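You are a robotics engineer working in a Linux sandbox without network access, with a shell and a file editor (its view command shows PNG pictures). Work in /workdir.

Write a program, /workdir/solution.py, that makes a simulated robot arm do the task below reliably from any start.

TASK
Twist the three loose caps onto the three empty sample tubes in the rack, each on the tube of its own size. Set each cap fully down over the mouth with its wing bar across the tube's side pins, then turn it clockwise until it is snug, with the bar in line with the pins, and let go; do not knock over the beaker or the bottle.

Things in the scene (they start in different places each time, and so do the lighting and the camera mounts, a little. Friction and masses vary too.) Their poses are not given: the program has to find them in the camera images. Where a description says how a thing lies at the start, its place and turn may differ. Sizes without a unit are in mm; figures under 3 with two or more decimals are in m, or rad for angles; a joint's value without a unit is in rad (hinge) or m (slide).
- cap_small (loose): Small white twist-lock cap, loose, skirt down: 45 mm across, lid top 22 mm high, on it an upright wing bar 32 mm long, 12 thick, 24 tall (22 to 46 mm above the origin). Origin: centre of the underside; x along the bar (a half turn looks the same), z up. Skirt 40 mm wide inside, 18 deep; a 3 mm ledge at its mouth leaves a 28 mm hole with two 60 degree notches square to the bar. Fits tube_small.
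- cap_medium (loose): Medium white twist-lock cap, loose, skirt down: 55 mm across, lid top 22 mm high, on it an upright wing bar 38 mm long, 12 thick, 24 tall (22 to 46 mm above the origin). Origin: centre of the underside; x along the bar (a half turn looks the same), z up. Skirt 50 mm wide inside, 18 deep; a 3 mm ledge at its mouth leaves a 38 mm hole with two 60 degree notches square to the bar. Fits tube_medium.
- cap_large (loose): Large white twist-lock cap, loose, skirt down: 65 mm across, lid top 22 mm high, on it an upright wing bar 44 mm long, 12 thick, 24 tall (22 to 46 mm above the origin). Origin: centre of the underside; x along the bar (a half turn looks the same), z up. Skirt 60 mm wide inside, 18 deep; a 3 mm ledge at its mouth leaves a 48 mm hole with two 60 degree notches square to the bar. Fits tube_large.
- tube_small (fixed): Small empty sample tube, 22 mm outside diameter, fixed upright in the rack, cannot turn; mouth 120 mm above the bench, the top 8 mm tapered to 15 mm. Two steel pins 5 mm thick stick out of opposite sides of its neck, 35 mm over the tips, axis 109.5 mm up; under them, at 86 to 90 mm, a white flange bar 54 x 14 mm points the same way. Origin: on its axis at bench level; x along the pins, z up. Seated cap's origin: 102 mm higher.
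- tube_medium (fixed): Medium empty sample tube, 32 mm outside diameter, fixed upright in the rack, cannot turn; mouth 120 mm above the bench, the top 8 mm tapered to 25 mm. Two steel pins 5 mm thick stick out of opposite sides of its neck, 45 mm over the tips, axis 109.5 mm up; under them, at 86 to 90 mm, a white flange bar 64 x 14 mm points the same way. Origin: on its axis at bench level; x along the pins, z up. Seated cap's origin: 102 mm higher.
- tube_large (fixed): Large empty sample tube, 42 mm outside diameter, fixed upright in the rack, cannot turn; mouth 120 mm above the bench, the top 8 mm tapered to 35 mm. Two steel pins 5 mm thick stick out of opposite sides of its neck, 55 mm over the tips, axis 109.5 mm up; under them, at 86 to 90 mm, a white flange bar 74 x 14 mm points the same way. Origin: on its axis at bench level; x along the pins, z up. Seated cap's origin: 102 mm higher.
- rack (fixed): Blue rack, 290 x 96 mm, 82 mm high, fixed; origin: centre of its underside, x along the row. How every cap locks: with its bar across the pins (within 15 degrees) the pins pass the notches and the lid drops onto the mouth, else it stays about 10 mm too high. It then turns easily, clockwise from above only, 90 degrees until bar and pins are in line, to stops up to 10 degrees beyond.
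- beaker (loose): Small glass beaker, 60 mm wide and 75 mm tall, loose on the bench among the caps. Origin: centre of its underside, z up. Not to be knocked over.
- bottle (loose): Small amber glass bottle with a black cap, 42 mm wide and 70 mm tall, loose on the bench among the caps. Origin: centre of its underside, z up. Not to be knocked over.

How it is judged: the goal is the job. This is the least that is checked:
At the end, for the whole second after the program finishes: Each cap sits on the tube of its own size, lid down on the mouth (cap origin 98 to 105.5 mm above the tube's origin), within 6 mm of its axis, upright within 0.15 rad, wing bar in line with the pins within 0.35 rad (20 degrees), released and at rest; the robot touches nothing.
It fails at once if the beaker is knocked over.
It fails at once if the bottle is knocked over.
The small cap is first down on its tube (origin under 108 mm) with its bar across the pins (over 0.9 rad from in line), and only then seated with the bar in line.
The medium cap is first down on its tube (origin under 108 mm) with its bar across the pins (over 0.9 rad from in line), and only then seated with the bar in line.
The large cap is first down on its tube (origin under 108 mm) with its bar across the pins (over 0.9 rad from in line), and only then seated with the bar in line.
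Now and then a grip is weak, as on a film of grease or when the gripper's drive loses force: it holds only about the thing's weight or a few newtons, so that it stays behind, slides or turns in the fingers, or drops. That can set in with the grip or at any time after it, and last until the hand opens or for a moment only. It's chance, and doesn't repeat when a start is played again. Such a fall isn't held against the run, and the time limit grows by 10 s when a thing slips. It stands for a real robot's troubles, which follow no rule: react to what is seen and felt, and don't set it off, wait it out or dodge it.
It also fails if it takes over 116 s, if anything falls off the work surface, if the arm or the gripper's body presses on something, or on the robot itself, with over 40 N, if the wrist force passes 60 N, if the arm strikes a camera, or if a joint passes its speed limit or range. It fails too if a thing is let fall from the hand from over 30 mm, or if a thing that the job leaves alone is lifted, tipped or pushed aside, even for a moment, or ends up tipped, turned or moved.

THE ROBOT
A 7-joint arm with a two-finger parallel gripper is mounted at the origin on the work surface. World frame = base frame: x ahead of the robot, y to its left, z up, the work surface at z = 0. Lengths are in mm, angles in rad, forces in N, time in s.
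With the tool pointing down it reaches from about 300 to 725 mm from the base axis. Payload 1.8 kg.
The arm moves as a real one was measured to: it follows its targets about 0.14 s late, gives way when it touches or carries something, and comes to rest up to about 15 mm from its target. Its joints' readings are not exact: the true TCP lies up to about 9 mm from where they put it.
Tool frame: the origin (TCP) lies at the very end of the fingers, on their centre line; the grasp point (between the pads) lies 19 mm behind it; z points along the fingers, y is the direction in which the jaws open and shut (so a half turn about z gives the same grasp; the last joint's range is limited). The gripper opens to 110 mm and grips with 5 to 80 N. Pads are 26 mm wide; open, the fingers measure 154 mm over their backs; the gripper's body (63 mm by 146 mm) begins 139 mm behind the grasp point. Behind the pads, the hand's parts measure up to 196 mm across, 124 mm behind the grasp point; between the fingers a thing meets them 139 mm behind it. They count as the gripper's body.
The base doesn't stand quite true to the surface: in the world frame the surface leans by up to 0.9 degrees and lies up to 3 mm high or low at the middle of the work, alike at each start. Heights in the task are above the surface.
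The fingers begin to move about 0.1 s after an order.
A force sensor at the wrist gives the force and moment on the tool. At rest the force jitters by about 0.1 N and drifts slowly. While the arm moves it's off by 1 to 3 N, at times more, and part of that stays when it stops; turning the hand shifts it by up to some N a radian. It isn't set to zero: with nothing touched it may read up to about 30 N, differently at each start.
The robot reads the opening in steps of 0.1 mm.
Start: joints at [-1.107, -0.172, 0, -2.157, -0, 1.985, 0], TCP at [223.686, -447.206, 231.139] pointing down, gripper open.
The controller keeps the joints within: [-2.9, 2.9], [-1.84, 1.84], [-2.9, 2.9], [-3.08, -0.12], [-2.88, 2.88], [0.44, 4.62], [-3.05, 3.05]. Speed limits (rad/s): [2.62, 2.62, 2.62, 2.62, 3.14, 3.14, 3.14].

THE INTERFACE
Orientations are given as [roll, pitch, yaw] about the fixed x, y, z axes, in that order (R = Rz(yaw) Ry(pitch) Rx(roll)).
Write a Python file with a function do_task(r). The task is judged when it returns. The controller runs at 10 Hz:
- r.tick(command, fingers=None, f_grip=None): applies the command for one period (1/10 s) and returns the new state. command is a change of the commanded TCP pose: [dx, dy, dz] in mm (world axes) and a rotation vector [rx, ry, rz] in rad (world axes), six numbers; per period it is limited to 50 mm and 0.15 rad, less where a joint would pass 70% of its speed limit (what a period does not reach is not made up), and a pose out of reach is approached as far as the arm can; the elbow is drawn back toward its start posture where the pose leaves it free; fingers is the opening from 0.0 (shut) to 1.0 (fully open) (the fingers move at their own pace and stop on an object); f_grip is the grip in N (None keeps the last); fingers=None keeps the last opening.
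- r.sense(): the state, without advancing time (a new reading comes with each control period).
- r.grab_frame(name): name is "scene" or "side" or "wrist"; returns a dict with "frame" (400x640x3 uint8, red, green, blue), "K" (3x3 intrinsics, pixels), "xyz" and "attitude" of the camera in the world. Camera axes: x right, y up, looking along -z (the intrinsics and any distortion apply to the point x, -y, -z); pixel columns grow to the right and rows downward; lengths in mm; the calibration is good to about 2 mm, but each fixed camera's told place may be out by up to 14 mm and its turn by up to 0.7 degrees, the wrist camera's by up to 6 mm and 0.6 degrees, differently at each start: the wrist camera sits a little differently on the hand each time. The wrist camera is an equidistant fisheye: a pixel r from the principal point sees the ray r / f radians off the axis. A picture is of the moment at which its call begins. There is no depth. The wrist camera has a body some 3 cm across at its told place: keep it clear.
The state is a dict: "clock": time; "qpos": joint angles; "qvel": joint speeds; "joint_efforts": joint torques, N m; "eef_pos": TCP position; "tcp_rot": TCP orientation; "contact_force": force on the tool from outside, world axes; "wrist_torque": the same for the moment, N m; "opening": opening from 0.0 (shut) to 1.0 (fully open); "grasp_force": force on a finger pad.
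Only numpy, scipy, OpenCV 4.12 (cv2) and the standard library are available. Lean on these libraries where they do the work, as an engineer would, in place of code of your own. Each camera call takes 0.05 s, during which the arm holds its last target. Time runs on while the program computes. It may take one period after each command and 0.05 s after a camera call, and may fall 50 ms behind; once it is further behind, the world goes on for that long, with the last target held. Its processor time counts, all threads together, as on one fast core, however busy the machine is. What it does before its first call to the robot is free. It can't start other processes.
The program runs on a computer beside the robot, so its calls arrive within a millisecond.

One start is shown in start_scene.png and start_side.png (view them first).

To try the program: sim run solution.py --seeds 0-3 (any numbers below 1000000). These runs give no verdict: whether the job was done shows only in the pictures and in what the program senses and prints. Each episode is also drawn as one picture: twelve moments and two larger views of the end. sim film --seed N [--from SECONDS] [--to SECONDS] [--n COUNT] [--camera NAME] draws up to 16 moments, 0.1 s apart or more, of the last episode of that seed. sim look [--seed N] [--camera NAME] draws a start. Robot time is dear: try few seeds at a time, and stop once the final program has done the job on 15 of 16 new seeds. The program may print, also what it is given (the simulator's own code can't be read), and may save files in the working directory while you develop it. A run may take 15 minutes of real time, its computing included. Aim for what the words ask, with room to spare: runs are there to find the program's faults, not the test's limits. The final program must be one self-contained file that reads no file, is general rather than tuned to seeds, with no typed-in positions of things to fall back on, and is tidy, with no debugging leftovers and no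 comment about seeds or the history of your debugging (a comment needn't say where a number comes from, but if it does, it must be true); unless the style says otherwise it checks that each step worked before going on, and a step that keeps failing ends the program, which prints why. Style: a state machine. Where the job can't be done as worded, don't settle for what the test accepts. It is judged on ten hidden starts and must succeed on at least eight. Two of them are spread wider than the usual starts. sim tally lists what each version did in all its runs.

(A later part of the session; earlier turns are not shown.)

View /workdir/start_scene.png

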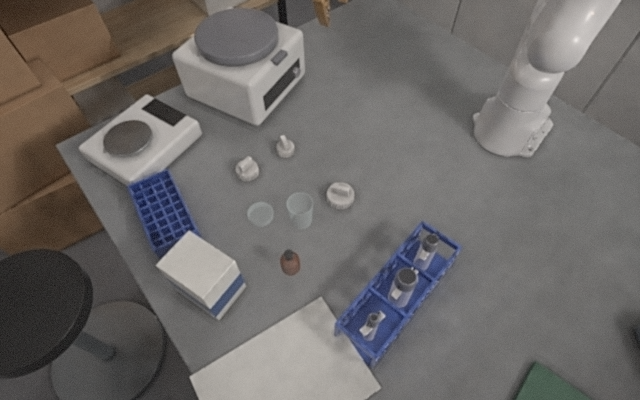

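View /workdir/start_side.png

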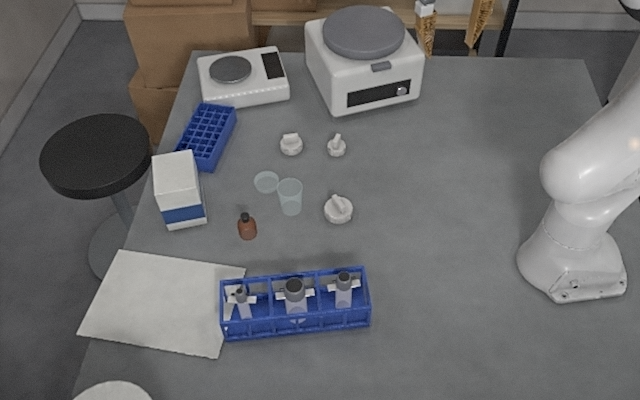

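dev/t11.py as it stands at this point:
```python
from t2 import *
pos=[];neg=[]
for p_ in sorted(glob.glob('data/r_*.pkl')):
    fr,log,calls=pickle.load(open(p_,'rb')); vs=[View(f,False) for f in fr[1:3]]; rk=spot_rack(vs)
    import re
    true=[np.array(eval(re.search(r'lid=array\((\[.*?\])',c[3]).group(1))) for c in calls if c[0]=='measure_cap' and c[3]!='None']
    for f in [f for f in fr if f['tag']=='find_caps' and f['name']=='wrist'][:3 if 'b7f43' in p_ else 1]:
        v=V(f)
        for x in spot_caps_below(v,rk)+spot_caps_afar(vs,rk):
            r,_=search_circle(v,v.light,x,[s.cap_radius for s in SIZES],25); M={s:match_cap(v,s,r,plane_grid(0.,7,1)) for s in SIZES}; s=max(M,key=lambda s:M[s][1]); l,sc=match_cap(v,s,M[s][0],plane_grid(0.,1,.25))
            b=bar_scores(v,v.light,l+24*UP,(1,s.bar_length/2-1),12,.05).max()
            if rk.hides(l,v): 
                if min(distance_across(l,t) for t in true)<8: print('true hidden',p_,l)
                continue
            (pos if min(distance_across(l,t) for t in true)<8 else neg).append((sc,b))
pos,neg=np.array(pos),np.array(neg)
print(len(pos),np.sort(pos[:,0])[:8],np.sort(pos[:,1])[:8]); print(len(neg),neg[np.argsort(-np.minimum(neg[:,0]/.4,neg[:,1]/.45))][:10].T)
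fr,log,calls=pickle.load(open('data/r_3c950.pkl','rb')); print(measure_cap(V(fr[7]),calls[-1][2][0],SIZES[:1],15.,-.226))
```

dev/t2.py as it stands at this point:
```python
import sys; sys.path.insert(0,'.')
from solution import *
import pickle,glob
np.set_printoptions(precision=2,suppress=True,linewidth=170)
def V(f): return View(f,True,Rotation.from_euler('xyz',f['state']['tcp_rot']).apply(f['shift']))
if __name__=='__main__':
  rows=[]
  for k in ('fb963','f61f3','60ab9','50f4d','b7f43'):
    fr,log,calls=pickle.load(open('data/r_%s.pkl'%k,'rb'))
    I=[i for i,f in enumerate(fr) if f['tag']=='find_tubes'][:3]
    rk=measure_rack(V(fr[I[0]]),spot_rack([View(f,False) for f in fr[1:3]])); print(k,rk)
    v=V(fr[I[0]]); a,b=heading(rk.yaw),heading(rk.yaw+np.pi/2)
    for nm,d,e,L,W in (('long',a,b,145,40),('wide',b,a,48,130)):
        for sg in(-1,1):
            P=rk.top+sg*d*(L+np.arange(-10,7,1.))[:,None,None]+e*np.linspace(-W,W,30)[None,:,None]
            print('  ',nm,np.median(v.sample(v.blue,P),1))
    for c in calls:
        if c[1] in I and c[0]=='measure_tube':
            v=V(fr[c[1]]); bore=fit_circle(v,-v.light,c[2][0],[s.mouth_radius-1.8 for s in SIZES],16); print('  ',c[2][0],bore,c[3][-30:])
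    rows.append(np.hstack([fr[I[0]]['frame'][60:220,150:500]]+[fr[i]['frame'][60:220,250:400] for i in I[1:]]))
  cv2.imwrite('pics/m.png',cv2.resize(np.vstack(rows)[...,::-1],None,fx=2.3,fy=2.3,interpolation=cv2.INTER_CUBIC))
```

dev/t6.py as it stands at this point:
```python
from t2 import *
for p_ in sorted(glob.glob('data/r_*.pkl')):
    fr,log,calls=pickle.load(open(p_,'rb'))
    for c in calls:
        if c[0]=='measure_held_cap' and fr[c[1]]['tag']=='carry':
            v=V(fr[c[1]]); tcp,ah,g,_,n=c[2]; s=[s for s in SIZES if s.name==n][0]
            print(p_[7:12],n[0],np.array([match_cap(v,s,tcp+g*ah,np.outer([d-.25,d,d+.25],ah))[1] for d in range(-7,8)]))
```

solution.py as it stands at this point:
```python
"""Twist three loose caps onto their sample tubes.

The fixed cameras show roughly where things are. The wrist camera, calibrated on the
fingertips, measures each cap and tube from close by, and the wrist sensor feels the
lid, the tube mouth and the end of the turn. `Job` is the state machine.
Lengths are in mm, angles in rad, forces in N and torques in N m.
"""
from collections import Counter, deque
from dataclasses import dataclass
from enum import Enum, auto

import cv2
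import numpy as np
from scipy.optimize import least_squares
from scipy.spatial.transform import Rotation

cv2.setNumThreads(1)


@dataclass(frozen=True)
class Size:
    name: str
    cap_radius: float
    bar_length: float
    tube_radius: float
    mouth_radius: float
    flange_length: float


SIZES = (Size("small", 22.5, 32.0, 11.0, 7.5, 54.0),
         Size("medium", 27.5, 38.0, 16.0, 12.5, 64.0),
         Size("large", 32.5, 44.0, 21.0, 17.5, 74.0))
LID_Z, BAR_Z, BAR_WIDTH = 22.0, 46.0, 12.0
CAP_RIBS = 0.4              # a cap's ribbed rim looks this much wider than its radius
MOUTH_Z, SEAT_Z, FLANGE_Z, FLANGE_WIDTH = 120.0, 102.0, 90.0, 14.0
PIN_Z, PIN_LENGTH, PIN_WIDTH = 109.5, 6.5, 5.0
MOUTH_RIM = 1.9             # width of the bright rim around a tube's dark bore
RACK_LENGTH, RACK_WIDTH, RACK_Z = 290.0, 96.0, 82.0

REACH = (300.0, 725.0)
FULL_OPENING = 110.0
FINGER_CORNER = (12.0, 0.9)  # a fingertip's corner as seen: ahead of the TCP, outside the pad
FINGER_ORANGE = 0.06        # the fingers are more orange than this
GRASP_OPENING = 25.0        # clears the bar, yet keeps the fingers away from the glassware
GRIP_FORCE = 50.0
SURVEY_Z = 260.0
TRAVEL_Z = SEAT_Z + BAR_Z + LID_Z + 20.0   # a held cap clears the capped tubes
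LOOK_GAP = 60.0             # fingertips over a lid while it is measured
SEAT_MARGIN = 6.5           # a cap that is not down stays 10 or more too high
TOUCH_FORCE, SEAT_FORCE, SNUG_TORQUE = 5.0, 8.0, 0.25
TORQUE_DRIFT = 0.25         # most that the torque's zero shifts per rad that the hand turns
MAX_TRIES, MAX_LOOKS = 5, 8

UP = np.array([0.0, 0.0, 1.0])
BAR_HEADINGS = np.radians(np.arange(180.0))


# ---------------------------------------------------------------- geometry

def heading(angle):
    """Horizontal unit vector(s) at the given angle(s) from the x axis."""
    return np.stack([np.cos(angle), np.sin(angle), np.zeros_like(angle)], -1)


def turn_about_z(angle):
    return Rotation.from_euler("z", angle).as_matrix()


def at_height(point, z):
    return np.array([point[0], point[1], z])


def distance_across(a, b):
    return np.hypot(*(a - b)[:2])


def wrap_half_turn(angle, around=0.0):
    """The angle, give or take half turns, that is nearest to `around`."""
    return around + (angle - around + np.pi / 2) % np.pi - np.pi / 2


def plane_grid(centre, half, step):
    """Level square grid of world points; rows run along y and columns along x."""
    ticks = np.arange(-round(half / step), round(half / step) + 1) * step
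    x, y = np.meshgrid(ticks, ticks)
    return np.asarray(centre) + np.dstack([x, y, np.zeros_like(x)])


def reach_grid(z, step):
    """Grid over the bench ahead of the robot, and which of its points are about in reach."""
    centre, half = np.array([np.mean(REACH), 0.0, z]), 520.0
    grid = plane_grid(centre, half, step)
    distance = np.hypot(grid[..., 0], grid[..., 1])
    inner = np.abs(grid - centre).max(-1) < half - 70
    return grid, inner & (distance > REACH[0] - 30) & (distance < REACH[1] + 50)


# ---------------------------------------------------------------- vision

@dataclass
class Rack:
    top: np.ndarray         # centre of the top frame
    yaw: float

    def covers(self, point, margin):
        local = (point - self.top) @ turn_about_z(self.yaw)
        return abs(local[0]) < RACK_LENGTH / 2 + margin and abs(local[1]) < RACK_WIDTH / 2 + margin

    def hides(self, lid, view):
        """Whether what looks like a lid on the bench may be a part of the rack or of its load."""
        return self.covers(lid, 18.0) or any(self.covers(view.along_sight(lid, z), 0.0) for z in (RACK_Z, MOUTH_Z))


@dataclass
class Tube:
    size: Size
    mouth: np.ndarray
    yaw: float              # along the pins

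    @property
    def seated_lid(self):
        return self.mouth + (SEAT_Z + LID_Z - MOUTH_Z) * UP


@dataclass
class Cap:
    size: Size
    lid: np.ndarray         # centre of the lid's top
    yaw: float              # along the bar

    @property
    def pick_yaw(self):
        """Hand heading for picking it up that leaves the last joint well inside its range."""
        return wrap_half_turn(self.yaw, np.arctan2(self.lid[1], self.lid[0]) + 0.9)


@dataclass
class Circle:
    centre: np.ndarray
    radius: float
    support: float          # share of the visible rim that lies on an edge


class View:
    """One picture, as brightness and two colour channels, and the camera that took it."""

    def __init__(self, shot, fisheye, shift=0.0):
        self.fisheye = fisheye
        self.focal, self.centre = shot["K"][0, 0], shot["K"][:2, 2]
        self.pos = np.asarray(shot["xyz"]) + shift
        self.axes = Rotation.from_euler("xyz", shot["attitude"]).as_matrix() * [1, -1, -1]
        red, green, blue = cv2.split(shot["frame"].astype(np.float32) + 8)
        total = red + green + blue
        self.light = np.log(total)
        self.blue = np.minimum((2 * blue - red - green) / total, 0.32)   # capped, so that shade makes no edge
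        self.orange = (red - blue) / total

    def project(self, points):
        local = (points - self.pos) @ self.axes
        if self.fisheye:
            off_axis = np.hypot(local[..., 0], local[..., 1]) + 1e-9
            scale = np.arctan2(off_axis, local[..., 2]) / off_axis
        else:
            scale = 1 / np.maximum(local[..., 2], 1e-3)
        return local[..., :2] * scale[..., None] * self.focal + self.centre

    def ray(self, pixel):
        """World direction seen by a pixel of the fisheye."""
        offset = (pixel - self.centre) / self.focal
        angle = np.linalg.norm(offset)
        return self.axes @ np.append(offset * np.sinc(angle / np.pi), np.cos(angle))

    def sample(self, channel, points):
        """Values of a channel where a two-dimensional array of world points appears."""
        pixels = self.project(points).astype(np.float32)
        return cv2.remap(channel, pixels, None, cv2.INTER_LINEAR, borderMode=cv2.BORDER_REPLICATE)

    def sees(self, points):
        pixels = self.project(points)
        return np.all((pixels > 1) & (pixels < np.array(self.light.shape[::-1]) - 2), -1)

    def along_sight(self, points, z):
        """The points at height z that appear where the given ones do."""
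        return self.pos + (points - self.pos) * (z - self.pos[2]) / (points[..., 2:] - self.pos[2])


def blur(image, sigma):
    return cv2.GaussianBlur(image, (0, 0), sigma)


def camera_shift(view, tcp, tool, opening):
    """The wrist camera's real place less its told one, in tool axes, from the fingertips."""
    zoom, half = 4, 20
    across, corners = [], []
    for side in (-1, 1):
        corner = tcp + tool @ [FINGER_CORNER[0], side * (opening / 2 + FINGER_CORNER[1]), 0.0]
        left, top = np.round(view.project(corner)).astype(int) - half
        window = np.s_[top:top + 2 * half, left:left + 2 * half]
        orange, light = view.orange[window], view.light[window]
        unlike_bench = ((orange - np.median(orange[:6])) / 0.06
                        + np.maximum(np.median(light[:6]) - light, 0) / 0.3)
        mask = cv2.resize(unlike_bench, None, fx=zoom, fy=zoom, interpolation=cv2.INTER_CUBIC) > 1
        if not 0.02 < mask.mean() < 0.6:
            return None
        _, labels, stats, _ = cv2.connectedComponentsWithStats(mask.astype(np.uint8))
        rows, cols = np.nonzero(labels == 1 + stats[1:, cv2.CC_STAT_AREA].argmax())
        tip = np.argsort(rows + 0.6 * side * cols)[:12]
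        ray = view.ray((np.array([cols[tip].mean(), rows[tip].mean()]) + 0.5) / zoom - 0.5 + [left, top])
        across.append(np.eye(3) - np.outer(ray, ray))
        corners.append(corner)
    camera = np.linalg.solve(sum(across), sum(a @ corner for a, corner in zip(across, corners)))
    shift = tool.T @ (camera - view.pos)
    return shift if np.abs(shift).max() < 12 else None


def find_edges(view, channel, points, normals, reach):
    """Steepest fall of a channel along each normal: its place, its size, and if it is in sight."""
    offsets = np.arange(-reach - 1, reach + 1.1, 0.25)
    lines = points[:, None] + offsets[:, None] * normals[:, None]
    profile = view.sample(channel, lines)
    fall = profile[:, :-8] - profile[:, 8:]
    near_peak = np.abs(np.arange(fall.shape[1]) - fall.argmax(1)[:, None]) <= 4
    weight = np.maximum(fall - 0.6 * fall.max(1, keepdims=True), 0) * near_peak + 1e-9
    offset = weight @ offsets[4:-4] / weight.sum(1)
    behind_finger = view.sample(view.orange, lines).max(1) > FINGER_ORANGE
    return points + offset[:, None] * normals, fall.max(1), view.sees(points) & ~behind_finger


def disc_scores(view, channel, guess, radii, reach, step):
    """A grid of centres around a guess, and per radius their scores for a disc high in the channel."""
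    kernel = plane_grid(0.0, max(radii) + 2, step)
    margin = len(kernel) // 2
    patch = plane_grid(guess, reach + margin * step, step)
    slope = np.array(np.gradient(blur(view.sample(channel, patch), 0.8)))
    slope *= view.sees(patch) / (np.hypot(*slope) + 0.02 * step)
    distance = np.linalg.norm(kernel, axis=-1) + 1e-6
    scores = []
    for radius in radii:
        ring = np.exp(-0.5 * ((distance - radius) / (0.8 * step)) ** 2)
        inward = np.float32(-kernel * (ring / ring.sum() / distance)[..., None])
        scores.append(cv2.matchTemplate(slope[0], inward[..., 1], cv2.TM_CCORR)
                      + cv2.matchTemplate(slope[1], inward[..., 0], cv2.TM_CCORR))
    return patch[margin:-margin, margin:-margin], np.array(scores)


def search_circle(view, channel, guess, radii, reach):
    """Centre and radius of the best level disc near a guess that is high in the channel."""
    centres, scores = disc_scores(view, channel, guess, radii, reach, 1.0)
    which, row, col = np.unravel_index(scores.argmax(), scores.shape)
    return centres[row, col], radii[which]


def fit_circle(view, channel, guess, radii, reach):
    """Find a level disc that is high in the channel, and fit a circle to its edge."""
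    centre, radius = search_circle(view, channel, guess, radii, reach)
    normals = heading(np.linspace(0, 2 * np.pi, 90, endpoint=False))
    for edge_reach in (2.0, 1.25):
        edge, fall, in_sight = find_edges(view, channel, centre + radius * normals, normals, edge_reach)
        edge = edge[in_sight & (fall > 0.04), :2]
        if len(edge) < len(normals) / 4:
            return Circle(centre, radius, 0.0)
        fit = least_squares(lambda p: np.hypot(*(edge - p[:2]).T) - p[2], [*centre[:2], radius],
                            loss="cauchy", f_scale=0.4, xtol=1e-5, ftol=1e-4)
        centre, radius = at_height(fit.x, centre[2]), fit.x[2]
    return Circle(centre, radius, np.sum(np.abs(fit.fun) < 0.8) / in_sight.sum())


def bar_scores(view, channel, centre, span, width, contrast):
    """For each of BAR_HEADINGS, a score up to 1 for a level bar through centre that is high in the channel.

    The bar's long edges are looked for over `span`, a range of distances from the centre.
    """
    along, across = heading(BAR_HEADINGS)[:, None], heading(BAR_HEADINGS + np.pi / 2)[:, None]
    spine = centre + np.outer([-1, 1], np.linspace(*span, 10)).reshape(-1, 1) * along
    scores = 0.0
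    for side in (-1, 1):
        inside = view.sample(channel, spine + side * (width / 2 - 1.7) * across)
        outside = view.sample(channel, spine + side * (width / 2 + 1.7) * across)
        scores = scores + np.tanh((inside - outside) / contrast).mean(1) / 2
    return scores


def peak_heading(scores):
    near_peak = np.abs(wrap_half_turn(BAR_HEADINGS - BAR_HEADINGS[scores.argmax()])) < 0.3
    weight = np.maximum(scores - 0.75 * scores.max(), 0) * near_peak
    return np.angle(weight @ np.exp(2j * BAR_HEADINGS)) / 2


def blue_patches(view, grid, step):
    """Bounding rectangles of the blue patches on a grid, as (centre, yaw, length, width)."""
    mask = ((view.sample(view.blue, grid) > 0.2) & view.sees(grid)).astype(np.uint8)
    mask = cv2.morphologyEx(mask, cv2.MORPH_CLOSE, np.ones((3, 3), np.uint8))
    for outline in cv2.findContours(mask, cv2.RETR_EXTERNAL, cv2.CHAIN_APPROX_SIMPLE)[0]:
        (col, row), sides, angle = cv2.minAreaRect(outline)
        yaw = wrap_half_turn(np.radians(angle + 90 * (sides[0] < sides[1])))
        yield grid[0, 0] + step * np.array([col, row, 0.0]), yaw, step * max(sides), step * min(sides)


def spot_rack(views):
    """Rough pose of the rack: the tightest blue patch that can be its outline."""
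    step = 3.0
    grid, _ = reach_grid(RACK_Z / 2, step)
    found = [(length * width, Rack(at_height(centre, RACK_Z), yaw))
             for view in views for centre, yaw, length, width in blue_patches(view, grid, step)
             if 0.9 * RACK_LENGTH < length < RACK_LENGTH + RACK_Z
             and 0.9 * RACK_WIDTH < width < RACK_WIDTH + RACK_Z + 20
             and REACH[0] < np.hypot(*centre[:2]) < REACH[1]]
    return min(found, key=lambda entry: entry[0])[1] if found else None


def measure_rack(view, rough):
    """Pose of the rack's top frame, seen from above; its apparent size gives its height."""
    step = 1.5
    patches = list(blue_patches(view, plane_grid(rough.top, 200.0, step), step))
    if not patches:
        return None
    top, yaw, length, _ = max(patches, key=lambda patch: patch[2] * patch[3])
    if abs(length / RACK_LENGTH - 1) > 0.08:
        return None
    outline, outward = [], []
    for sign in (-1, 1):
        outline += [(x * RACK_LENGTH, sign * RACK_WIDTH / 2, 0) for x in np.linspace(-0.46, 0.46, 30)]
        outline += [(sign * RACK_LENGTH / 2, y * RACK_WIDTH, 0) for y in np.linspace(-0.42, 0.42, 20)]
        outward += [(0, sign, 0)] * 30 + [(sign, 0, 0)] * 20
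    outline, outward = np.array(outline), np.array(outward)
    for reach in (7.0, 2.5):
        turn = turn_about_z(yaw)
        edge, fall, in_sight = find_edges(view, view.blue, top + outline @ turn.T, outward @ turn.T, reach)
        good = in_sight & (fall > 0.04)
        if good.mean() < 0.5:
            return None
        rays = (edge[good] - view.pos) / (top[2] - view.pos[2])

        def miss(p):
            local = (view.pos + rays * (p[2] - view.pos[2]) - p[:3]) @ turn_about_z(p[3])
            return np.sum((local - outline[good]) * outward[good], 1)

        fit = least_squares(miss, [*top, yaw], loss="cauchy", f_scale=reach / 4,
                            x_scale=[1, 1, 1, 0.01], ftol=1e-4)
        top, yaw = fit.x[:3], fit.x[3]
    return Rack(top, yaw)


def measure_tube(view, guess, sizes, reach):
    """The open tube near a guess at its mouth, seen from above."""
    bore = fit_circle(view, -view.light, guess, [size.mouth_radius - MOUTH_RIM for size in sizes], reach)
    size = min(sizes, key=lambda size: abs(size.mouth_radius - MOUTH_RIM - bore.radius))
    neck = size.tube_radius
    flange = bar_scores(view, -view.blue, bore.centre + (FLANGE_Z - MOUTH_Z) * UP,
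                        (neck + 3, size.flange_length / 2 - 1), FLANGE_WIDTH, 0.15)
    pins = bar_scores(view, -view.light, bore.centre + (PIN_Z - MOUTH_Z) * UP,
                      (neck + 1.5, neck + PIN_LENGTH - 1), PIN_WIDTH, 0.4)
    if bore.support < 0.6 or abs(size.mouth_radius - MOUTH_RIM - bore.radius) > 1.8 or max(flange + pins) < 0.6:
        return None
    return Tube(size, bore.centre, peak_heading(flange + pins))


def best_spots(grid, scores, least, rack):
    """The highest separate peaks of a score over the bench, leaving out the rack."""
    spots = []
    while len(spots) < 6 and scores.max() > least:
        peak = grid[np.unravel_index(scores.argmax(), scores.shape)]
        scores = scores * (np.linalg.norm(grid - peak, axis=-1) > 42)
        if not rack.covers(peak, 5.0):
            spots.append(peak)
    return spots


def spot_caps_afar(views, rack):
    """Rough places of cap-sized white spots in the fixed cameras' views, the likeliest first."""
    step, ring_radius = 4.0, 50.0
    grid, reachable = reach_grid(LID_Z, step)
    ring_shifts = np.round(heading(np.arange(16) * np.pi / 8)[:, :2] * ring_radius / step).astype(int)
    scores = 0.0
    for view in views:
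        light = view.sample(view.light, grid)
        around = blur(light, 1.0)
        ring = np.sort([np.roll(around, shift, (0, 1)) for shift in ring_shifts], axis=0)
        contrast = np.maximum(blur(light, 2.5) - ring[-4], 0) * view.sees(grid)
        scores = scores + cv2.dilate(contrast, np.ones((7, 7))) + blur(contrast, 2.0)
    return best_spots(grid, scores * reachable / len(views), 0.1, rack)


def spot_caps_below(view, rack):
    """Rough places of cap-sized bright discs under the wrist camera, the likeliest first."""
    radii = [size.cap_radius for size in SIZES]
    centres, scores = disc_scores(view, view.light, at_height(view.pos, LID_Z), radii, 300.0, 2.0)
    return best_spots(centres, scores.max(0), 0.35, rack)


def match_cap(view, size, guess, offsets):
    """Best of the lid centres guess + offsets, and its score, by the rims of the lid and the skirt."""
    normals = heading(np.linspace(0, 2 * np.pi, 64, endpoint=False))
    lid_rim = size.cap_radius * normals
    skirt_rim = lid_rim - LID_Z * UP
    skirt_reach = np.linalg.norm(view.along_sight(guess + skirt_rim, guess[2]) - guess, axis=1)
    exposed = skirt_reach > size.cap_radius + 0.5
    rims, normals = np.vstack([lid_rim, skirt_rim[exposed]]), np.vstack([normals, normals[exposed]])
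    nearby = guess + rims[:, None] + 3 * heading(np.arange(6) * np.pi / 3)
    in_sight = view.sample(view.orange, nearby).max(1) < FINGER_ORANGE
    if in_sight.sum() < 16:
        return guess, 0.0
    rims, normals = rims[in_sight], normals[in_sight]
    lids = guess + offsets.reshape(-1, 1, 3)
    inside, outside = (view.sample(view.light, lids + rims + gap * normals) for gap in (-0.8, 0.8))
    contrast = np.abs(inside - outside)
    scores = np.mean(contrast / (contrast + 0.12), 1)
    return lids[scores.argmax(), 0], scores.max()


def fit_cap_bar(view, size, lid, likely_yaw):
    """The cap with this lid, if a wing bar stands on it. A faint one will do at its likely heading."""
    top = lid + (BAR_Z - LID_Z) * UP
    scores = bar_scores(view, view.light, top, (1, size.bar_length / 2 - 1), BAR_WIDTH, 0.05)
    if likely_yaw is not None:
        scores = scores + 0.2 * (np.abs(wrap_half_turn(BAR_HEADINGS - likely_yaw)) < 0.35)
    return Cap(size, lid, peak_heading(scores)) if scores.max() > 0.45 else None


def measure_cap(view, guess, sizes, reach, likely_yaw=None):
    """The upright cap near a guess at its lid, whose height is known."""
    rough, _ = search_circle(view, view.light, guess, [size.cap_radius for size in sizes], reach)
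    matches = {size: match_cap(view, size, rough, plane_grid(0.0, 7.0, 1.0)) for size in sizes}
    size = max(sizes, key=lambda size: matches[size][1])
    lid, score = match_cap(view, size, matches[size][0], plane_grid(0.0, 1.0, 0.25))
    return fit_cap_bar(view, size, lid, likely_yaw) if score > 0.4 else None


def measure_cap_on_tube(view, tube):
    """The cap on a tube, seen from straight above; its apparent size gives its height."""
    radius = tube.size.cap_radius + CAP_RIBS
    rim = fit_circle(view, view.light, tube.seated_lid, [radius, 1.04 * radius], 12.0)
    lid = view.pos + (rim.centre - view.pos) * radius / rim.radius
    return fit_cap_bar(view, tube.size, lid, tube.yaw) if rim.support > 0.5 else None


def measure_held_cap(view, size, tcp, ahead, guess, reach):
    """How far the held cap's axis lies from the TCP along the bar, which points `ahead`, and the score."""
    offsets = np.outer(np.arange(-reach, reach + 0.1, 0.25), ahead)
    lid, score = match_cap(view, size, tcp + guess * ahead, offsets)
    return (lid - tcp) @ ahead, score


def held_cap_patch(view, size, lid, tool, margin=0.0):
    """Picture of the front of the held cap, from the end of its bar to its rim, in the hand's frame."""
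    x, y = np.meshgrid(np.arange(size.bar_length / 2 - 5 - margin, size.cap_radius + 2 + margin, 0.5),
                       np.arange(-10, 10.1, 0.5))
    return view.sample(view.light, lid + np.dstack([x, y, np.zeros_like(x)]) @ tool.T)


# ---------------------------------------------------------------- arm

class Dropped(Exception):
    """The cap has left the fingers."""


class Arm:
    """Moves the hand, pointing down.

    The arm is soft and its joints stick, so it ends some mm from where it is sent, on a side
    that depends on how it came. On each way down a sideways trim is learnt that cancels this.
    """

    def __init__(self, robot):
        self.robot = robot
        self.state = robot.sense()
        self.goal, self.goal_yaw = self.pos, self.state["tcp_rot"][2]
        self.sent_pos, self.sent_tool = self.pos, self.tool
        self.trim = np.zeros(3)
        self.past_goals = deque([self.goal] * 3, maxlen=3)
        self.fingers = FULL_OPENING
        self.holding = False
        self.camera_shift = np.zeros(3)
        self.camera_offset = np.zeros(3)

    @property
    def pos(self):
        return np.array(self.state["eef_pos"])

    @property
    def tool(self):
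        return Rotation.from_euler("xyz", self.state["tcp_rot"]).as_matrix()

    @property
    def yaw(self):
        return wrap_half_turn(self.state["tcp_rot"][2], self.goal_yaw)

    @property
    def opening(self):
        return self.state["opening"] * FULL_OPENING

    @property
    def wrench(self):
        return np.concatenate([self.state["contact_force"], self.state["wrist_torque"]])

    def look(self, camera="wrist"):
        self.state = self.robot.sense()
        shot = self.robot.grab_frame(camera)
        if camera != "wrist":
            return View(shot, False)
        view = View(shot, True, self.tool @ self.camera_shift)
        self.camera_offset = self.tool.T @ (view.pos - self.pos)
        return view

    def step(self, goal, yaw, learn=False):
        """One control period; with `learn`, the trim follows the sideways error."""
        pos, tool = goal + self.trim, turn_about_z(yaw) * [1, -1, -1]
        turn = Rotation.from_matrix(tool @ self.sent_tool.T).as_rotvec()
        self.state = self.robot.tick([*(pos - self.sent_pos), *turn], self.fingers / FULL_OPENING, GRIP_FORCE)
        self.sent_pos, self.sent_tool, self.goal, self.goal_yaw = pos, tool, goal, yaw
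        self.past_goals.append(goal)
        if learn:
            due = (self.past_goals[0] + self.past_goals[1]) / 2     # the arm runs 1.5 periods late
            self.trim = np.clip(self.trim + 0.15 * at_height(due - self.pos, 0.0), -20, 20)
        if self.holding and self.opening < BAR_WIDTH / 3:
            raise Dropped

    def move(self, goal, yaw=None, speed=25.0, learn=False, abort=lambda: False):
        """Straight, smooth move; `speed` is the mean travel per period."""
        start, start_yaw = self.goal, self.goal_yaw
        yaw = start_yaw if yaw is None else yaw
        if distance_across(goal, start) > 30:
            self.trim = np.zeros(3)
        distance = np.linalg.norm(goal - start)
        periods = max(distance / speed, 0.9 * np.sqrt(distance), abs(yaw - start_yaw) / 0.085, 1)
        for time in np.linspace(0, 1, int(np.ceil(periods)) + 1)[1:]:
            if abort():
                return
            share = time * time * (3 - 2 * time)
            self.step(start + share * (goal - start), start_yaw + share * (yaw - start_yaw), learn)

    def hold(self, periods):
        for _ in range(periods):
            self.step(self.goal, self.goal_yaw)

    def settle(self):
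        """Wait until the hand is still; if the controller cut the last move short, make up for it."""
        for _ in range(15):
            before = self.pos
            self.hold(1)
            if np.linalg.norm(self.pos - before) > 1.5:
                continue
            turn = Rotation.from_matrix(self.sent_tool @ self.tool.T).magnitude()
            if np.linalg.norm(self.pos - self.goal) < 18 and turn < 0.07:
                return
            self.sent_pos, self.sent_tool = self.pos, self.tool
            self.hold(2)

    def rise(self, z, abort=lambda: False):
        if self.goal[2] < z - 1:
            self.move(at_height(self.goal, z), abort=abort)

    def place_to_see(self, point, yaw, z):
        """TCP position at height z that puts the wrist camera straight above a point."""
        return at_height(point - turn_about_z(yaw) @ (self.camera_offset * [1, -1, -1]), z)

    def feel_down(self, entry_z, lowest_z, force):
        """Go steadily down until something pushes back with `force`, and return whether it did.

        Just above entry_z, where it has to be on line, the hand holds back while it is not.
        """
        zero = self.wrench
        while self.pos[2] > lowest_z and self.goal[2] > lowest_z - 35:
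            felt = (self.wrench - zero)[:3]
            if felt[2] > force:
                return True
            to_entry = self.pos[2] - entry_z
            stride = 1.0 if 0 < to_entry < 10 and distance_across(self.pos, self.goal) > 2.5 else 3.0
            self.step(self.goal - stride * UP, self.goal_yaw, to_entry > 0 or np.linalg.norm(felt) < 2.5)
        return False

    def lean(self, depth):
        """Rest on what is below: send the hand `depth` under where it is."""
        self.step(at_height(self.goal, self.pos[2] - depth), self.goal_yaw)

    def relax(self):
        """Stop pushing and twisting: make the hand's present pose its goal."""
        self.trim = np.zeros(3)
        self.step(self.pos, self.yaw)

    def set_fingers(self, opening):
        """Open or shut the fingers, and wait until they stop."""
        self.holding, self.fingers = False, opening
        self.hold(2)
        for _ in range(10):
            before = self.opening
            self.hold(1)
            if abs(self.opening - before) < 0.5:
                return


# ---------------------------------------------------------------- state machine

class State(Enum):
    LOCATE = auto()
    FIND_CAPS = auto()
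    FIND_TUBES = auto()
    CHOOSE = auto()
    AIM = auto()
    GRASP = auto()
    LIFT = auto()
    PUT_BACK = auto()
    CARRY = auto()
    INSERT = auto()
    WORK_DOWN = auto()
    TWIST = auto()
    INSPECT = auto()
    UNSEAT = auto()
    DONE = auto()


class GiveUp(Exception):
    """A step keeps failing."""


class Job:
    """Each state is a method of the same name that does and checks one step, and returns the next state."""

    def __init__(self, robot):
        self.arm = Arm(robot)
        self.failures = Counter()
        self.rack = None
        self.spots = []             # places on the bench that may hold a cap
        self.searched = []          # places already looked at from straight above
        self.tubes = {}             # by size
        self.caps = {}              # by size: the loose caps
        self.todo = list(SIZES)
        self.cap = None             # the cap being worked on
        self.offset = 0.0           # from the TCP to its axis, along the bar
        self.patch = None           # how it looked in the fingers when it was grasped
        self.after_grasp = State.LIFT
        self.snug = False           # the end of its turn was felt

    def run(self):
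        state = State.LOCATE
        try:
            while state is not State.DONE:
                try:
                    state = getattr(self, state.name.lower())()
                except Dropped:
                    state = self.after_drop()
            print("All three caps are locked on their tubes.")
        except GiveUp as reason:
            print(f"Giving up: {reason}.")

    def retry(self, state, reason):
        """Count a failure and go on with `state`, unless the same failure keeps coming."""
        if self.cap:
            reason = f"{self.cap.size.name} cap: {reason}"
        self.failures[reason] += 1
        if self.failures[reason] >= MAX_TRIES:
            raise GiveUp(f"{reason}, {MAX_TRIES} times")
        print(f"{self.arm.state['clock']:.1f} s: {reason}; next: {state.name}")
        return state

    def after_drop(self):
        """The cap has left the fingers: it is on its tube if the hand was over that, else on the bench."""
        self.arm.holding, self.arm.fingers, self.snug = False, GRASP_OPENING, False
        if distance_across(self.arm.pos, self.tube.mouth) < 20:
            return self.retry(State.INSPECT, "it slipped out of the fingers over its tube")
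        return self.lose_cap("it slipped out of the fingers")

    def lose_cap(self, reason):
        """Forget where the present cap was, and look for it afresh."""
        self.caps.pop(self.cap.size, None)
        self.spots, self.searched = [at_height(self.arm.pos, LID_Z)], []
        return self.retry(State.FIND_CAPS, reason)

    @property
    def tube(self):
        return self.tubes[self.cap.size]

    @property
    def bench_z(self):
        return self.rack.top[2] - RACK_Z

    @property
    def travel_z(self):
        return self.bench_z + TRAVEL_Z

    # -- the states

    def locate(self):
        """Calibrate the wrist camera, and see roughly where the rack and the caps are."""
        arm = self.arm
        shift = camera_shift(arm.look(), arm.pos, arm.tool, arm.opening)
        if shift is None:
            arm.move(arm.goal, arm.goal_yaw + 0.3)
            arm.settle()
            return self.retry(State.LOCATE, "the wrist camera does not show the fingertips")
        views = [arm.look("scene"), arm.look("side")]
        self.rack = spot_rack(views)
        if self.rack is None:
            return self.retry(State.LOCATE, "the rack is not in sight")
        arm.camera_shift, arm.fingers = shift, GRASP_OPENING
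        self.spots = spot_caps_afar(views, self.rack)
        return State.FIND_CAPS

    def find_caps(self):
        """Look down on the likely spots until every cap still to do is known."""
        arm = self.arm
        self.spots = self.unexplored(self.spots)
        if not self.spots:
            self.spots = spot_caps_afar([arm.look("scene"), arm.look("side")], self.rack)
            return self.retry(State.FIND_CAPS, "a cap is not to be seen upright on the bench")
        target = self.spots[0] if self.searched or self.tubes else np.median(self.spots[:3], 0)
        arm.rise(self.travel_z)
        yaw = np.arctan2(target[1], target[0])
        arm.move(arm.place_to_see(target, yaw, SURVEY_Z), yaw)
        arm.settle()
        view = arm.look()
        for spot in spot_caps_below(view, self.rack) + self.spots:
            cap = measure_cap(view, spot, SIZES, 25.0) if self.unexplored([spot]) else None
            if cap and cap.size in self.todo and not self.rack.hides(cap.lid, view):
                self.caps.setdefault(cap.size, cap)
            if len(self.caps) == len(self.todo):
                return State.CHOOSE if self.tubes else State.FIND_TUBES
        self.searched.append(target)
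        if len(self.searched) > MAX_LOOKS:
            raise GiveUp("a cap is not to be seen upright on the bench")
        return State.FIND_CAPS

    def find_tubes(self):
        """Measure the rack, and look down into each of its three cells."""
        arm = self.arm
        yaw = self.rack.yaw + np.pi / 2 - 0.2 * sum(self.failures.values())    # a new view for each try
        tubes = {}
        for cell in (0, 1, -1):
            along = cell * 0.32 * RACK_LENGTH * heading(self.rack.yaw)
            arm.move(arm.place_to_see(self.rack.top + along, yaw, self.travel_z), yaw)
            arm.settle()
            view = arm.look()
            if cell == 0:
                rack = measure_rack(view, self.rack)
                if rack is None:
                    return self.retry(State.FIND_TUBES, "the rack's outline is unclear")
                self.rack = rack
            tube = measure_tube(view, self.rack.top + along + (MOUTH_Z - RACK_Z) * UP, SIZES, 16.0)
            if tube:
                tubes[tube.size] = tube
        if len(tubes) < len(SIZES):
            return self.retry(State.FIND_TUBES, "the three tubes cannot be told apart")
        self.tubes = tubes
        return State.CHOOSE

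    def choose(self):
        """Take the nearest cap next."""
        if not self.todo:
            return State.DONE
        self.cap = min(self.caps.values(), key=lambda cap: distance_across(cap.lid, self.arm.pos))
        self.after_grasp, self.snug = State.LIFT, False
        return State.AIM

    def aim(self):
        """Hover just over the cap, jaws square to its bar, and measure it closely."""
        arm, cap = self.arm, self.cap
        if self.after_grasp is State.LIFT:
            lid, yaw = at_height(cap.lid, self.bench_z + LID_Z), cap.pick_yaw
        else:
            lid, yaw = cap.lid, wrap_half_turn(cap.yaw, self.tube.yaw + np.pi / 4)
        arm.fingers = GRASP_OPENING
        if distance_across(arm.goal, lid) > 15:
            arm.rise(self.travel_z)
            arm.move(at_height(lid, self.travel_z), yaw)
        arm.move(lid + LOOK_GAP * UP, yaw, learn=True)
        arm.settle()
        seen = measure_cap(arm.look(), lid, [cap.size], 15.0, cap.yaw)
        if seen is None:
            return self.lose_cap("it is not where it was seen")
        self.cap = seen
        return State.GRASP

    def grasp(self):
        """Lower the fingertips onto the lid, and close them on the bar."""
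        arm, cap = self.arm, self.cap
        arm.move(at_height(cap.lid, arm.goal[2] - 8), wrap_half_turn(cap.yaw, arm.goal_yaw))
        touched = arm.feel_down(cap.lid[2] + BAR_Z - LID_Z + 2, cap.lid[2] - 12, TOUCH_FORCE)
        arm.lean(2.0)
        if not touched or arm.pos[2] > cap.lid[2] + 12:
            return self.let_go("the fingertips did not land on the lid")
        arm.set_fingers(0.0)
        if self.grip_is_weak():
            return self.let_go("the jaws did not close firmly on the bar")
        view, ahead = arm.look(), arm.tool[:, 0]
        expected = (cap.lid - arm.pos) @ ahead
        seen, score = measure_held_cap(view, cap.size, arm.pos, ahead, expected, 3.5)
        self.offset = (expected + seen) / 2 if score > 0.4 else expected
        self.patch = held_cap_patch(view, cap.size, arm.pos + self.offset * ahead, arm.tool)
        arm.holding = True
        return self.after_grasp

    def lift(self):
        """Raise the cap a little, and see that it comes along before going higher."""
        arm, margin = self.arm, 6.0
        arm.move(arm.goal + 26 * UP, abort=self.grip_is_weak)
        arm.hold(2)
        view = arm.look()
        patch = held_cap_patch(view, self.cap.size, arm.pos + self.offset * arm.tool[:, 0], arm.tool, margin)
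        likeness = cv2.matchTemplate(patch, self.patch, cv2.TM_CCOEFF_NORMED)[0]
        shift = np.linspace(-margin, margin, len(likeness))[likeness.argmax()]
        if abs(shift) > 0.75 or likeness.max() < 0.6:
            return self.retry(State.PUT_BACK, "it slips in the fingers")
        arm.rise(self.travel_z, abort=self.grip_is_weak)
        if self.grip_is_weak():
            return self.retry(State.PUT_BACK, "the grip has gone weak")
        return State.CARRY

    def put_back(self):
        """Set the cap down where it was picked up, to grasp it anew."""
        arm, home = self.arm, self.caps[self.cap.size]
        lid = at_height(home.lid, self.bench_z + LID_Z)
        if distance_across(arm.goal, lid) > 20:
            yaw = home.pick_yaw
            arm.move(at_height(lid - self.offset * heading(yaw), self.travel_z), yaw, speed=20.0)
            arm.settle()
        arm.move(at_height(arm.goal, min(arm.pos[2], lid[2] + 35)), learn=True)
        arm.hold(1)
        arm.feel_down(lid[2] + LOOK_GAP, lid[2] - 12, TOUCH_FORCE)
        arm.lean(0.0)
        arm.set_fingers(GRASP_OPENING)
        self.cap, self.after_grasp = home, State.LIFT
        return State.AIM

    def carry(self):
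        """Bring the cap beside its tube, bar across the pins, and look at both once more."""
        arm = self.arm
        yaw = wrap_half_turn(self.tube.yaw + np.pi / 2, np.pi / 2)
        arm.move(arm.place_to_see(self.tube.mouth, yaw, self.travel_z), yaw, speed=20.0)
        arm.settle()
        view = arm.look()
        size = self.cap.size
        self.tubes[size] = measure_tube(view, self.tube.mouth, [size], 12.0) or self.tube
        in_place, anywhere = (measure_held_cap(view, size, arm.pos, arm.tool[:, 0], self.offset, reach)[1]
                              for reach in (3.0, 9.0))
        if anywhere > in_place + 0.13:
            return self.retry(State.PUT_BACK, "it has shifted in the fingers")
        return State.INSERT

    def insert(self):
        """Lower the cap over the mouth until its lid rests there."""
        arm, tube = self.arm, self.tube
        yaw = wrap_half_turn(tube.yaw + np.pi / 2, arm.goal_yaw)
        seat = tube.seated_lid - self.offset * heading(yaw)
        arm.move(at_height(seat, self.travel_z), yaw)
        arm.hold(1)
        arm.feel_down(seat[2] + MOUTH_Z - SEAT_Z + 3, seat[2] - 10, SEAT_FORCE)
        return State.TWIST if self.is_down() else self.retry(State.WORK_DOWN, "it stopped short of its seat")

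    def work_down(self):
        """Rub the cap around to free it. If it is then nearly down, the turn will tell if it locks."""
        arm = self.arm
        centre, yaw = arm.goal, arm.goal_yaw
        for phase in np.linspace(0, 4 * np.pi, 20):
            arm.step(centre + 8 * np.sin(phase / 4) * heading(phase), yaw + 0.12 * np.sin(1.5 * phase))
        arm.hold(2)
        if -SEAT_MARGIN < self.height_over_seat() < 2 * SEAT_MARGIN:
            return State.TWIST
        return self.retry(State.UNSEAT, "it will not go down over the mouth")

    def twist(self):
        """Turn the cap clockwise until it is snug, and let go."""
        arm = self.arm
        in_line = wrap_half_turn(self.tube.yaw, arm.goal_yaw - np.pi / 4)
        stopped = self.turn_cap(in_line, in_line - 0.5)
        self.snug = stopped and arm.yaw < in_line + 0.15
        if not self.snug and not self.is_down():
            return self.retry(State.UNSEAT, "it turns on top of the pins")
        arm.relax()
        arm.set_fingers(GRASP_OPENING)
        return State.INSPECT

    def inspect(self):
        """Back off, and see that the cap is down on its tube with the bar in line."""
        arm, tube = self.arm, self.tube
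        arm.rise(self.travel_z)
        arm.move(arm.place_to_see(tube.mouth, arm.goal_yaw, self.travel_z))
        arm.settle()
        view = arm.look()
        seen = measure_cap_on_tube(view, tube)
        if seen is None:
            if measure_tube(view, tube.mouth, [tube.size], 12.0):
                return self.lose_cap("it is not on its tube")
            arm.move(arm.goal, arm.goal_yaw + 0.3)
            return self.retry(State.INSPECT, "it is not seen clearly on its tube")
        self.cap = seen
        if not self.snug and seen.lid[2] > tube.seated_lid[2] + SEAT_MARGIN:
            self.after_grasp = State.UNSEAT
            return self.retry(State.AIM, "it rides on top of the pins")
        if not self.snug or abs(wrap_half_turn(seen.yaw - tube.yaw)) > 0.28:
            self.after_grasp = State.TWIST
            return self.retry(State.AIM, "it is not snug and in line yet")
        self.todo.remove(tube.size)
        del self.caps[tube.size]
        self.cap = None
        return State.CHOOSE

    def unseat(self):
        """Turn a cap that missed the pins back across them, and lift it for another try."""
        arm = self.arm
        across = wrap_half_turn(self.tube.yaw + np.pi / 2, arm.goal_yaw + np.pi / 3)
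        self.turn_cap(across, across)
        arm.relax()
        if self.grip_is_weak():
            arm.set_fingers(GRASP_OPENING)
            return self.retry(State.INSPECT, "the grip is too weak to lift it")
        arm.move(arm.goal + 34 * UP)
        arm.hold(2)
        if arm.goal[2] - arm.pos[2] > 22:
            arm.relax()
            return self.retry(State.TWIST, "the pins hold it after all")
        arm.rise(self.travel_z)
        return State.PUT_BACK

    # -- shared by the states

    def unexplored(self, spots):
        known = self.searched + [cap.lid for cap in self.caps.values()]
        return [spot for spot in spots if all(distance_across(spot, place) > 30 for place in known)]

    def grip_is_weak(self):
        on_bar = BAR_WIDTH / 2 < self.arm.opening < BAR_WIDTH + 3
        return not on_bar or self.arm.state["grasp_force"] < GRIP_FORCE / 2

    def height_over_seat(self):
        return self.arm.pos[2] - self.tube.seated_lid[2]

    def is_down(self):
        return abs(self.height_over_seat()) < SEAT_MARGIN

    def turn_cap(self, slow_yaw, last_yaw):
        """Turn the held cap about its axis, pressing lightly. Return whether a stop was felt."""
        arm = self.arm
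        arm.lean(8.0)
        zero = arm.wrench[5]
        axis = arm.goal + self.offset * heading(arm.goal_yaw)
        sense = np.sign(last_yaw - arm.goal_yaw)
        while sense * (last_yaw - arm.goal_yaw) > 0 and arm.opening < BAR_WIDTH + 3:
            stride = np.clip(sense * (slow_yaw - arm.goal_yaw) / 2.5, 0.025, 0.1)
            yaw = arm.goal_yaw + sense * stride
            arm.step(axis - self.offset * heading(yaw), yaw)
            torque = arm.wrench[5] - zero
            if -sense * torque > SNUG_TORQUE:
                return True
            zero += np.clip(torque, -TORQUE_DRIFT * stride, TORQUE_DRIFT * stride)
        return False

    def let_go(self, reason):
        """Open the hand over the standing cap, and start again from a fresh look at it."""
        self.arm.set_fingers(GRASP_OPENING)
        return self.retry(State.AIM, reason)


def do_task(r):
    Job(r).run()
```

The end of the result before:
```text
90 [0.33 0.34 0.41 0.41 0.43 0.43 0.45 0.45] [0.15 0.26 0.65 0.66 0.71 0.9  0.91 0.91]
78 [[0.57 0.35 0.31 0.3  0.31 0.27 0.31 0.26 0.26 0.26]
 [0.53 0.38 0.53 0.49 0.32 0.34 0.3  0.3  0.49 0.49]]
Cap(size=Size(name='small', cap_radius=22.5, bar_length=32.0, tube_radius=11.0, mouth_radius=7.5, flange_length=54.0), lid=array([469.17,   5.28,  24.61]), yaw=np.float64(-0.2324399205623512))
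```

```bash
cd /workdir; sed -i 's/^            (pos if/            if sc>.38 and b>.35 and min(distance_across(l,t) for t in true)>8: print(p_,s.name,l,sc,b,np.array(true[:3]).tolist(),v.project(l)); cv2.imwrite("pics\/m.png",cv2.resize(f["frame"][...,::-1],None,fx=2,fy=2))\n            (pos if/' dev/t11.py; python3 dev/t11.py
```

View /workdir/pics/m.png

```text
data/r_4cbdb.pkl small [ 816.35 -317.36   22.  ] 0.5672044 0.53446066 [[667.5, -269.25, 22.0], [668.25, -73.25, 22.0], [553.0, -222.5, 22.0]] [360.55  24.42]
90 [0.33 0.34 0.41 0.41 0.43 0.43 0.45 0.45] [0.15 0.26 0.65 0.66 0.71 0.9  0.91 0.91]
78 [[0.57 0.35 0.31 0.3  0.31 0.27 0.31 0.26 0.26 0.26]
 [0.53 0.38 0.53 0.49 0.32 0.34 0.3  0.3  0.49 0.49]]
Cap(size=Size(name='small', cap_radius=22.5, bar_length=32.0, tube_radius=11.0, mouth_radius=7.5, flange_length=54.0), lid=array([469.17,   5.28,  24.61]), yaw=np.float64(-0.2324399205623512))
```

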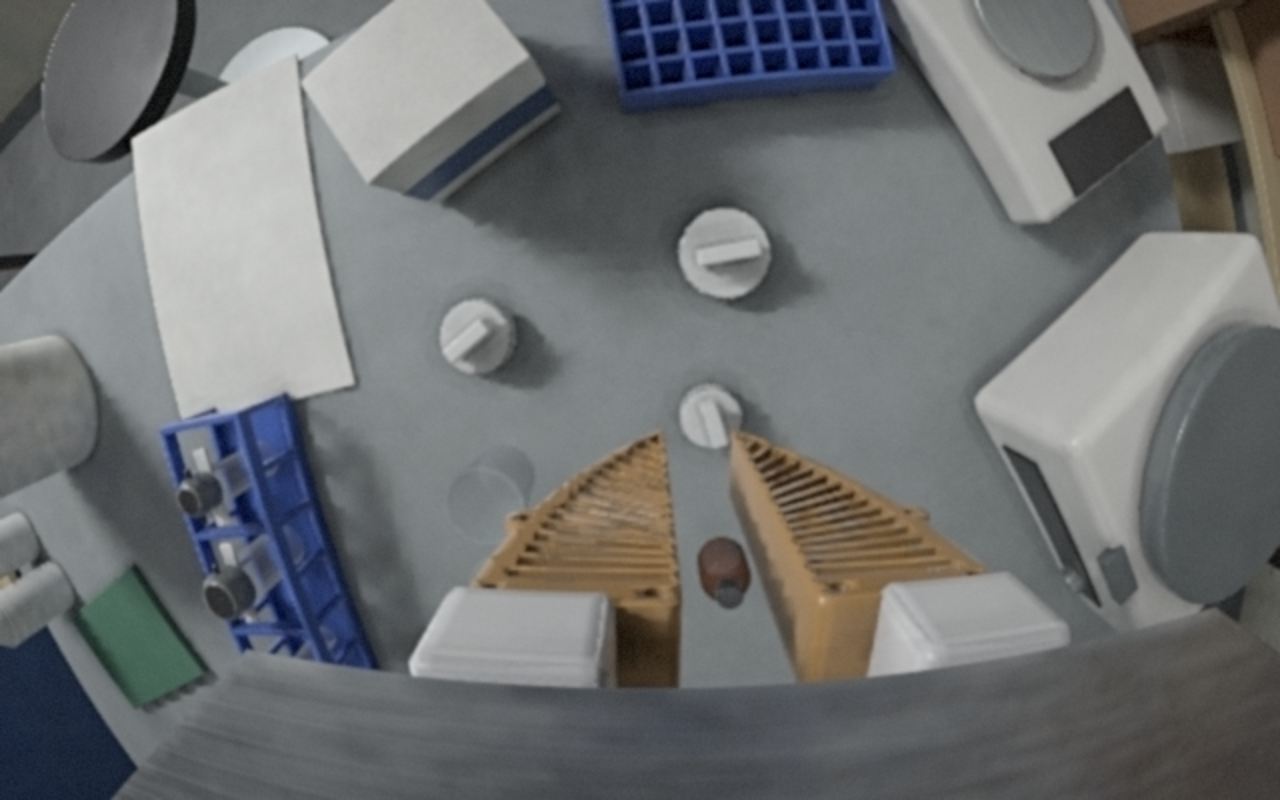

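```bash
cd /workdir; python3 - <<'E'
s=open('solution.py').read()
def rep(a,b,n=1):
    global s
    assert s.count(a)>=1,a
    s=s.replace(a,b)
rep('''    """The upright cap near a guess at its lid, whose height is known."""''','''    """The upright cap near a guess at its lid, whose height is known. One seen before needs less proof."""''')
rep('''    return fit_cap_bar(view, size, lid, likely_yaw) if score > 0.4 else None
''','''    is_blue = np.median(view.sample(view.blue, plane_grid(lid, 14.0, 2.0))) > 0.12
    if is_blue or score < (0.4 if likely_yaw is None else 0.3) or np.hypot(*lid[:2]) > REACH[1] + 50:
        return None
    return fit_cap_bar(view, size, lid, likely_yaw)
''')
open('solution.py','w').write(s)
E
cat > dev/t12.py <<'E'
from t2 import *
import re
ims=[]
for p_ in sorted(glob.glob('data/r_*.pkl')):
    fr,log,calls=pickle.load(open(p_,'rb')); o=p_[7:12]; T={}
    for c in calls:
        if c[0]=='measure_tube' and c[3]!='None': T[re.search(r"name='(\w+)'",c[3]).group(1)]=np.array(eval(re.search(r'mouth=array\((\[.*?\])',c[3]).group(1)))
        if c[0]=='measure_cap_on_tube' and c[3]!='None':
            s=[s for s in SIZES if s.name in c[3]][0]; v=V(fr[c[1]]); r=s.cap_radius+.4; g=T[s.name]+4*UP
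            rim=fit_circle(v,v.light,g,[r,1.04*r],12.); l,sc=match_cap(v,s,g,plane_grid(0.,8,.5)); o+=' | %s %.2f m%.2f d%.1f'%(s.name[0],rim.support,sc,distance_across(l,rim.centre))
            if rim.support<.8: ims.append(cv2.resize(fr[c[1]]['frame'][75:195,265:385,::-1],None,fx=3,fy=3,interpolation=cv2.INTER_CUBIC))
    print(o)
cv2.imwrite('pics/m.png',np.hstack(ims[:5]))
E
python3 dev/t12.py
```

View /workdir/pics/m.png

```text
10e72 | s 0.94 m0.74 d0.5 | m 0.93 m0.73 d0.3 | l 0.92 m0.76 d0.2
2f47b | l 0.93 m0.76 d0.4 | s 0.91 m0.73 d0.4 | m 0.87 m0.74 d0.3
3c950
41462 | l 0.86 m0.62 d0.1 | s 0.94 m0.75 d0.2 | m 0.89 m0.70 d0.1
4cbdb | m 0.93 m0.73 d0.2 | s 0.92 m0.72 d0.3 | l 1.00 m0.78 d0.2
50f4d | l 0.92 m0.73 d0.3 | s 0.92 m0.70 d0.1 | m 0.81 m0.63 d0.3
60ab9 | s 0.96 m0.72 d0.3 | l 0.92 m0.76 d0.1 | m 0.96 m0.75 d0.1
79801
adafd | m 0.64 m0.58 d2.7 | m 0.88 m0.65 d0.3 | s 0.96 m0.70 d0.4
b7f43 | m 0.94 m0.74 d0.4 | l 0.83 m0.65 d0.5 | s 0.90 m0.67 d0.1
bb1f1 | l 0.96 m0.76 d0.3 | m 0.93 m0.76 d0.2 | s 0.89 m0.70 d0.1
eba48 | s 0.93 m0.70 d0.4 | s 0.89 m0.71 d0.3 | l 0.91 m0.76 d0.3 | m 0.89 m0.78 d0.2 | m 0.91 m0.75 d0.4
f61f3 | s 1.00 m0.74 d0.1 | l 0.90 m0.77 d0.3 | m 0.81 m0.69 d0.6
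fb963 | m 0.88 m0.67 d0.2 | l 1.00 m0.77 d0.3 | s 0.96 m0.75 d0.2
```

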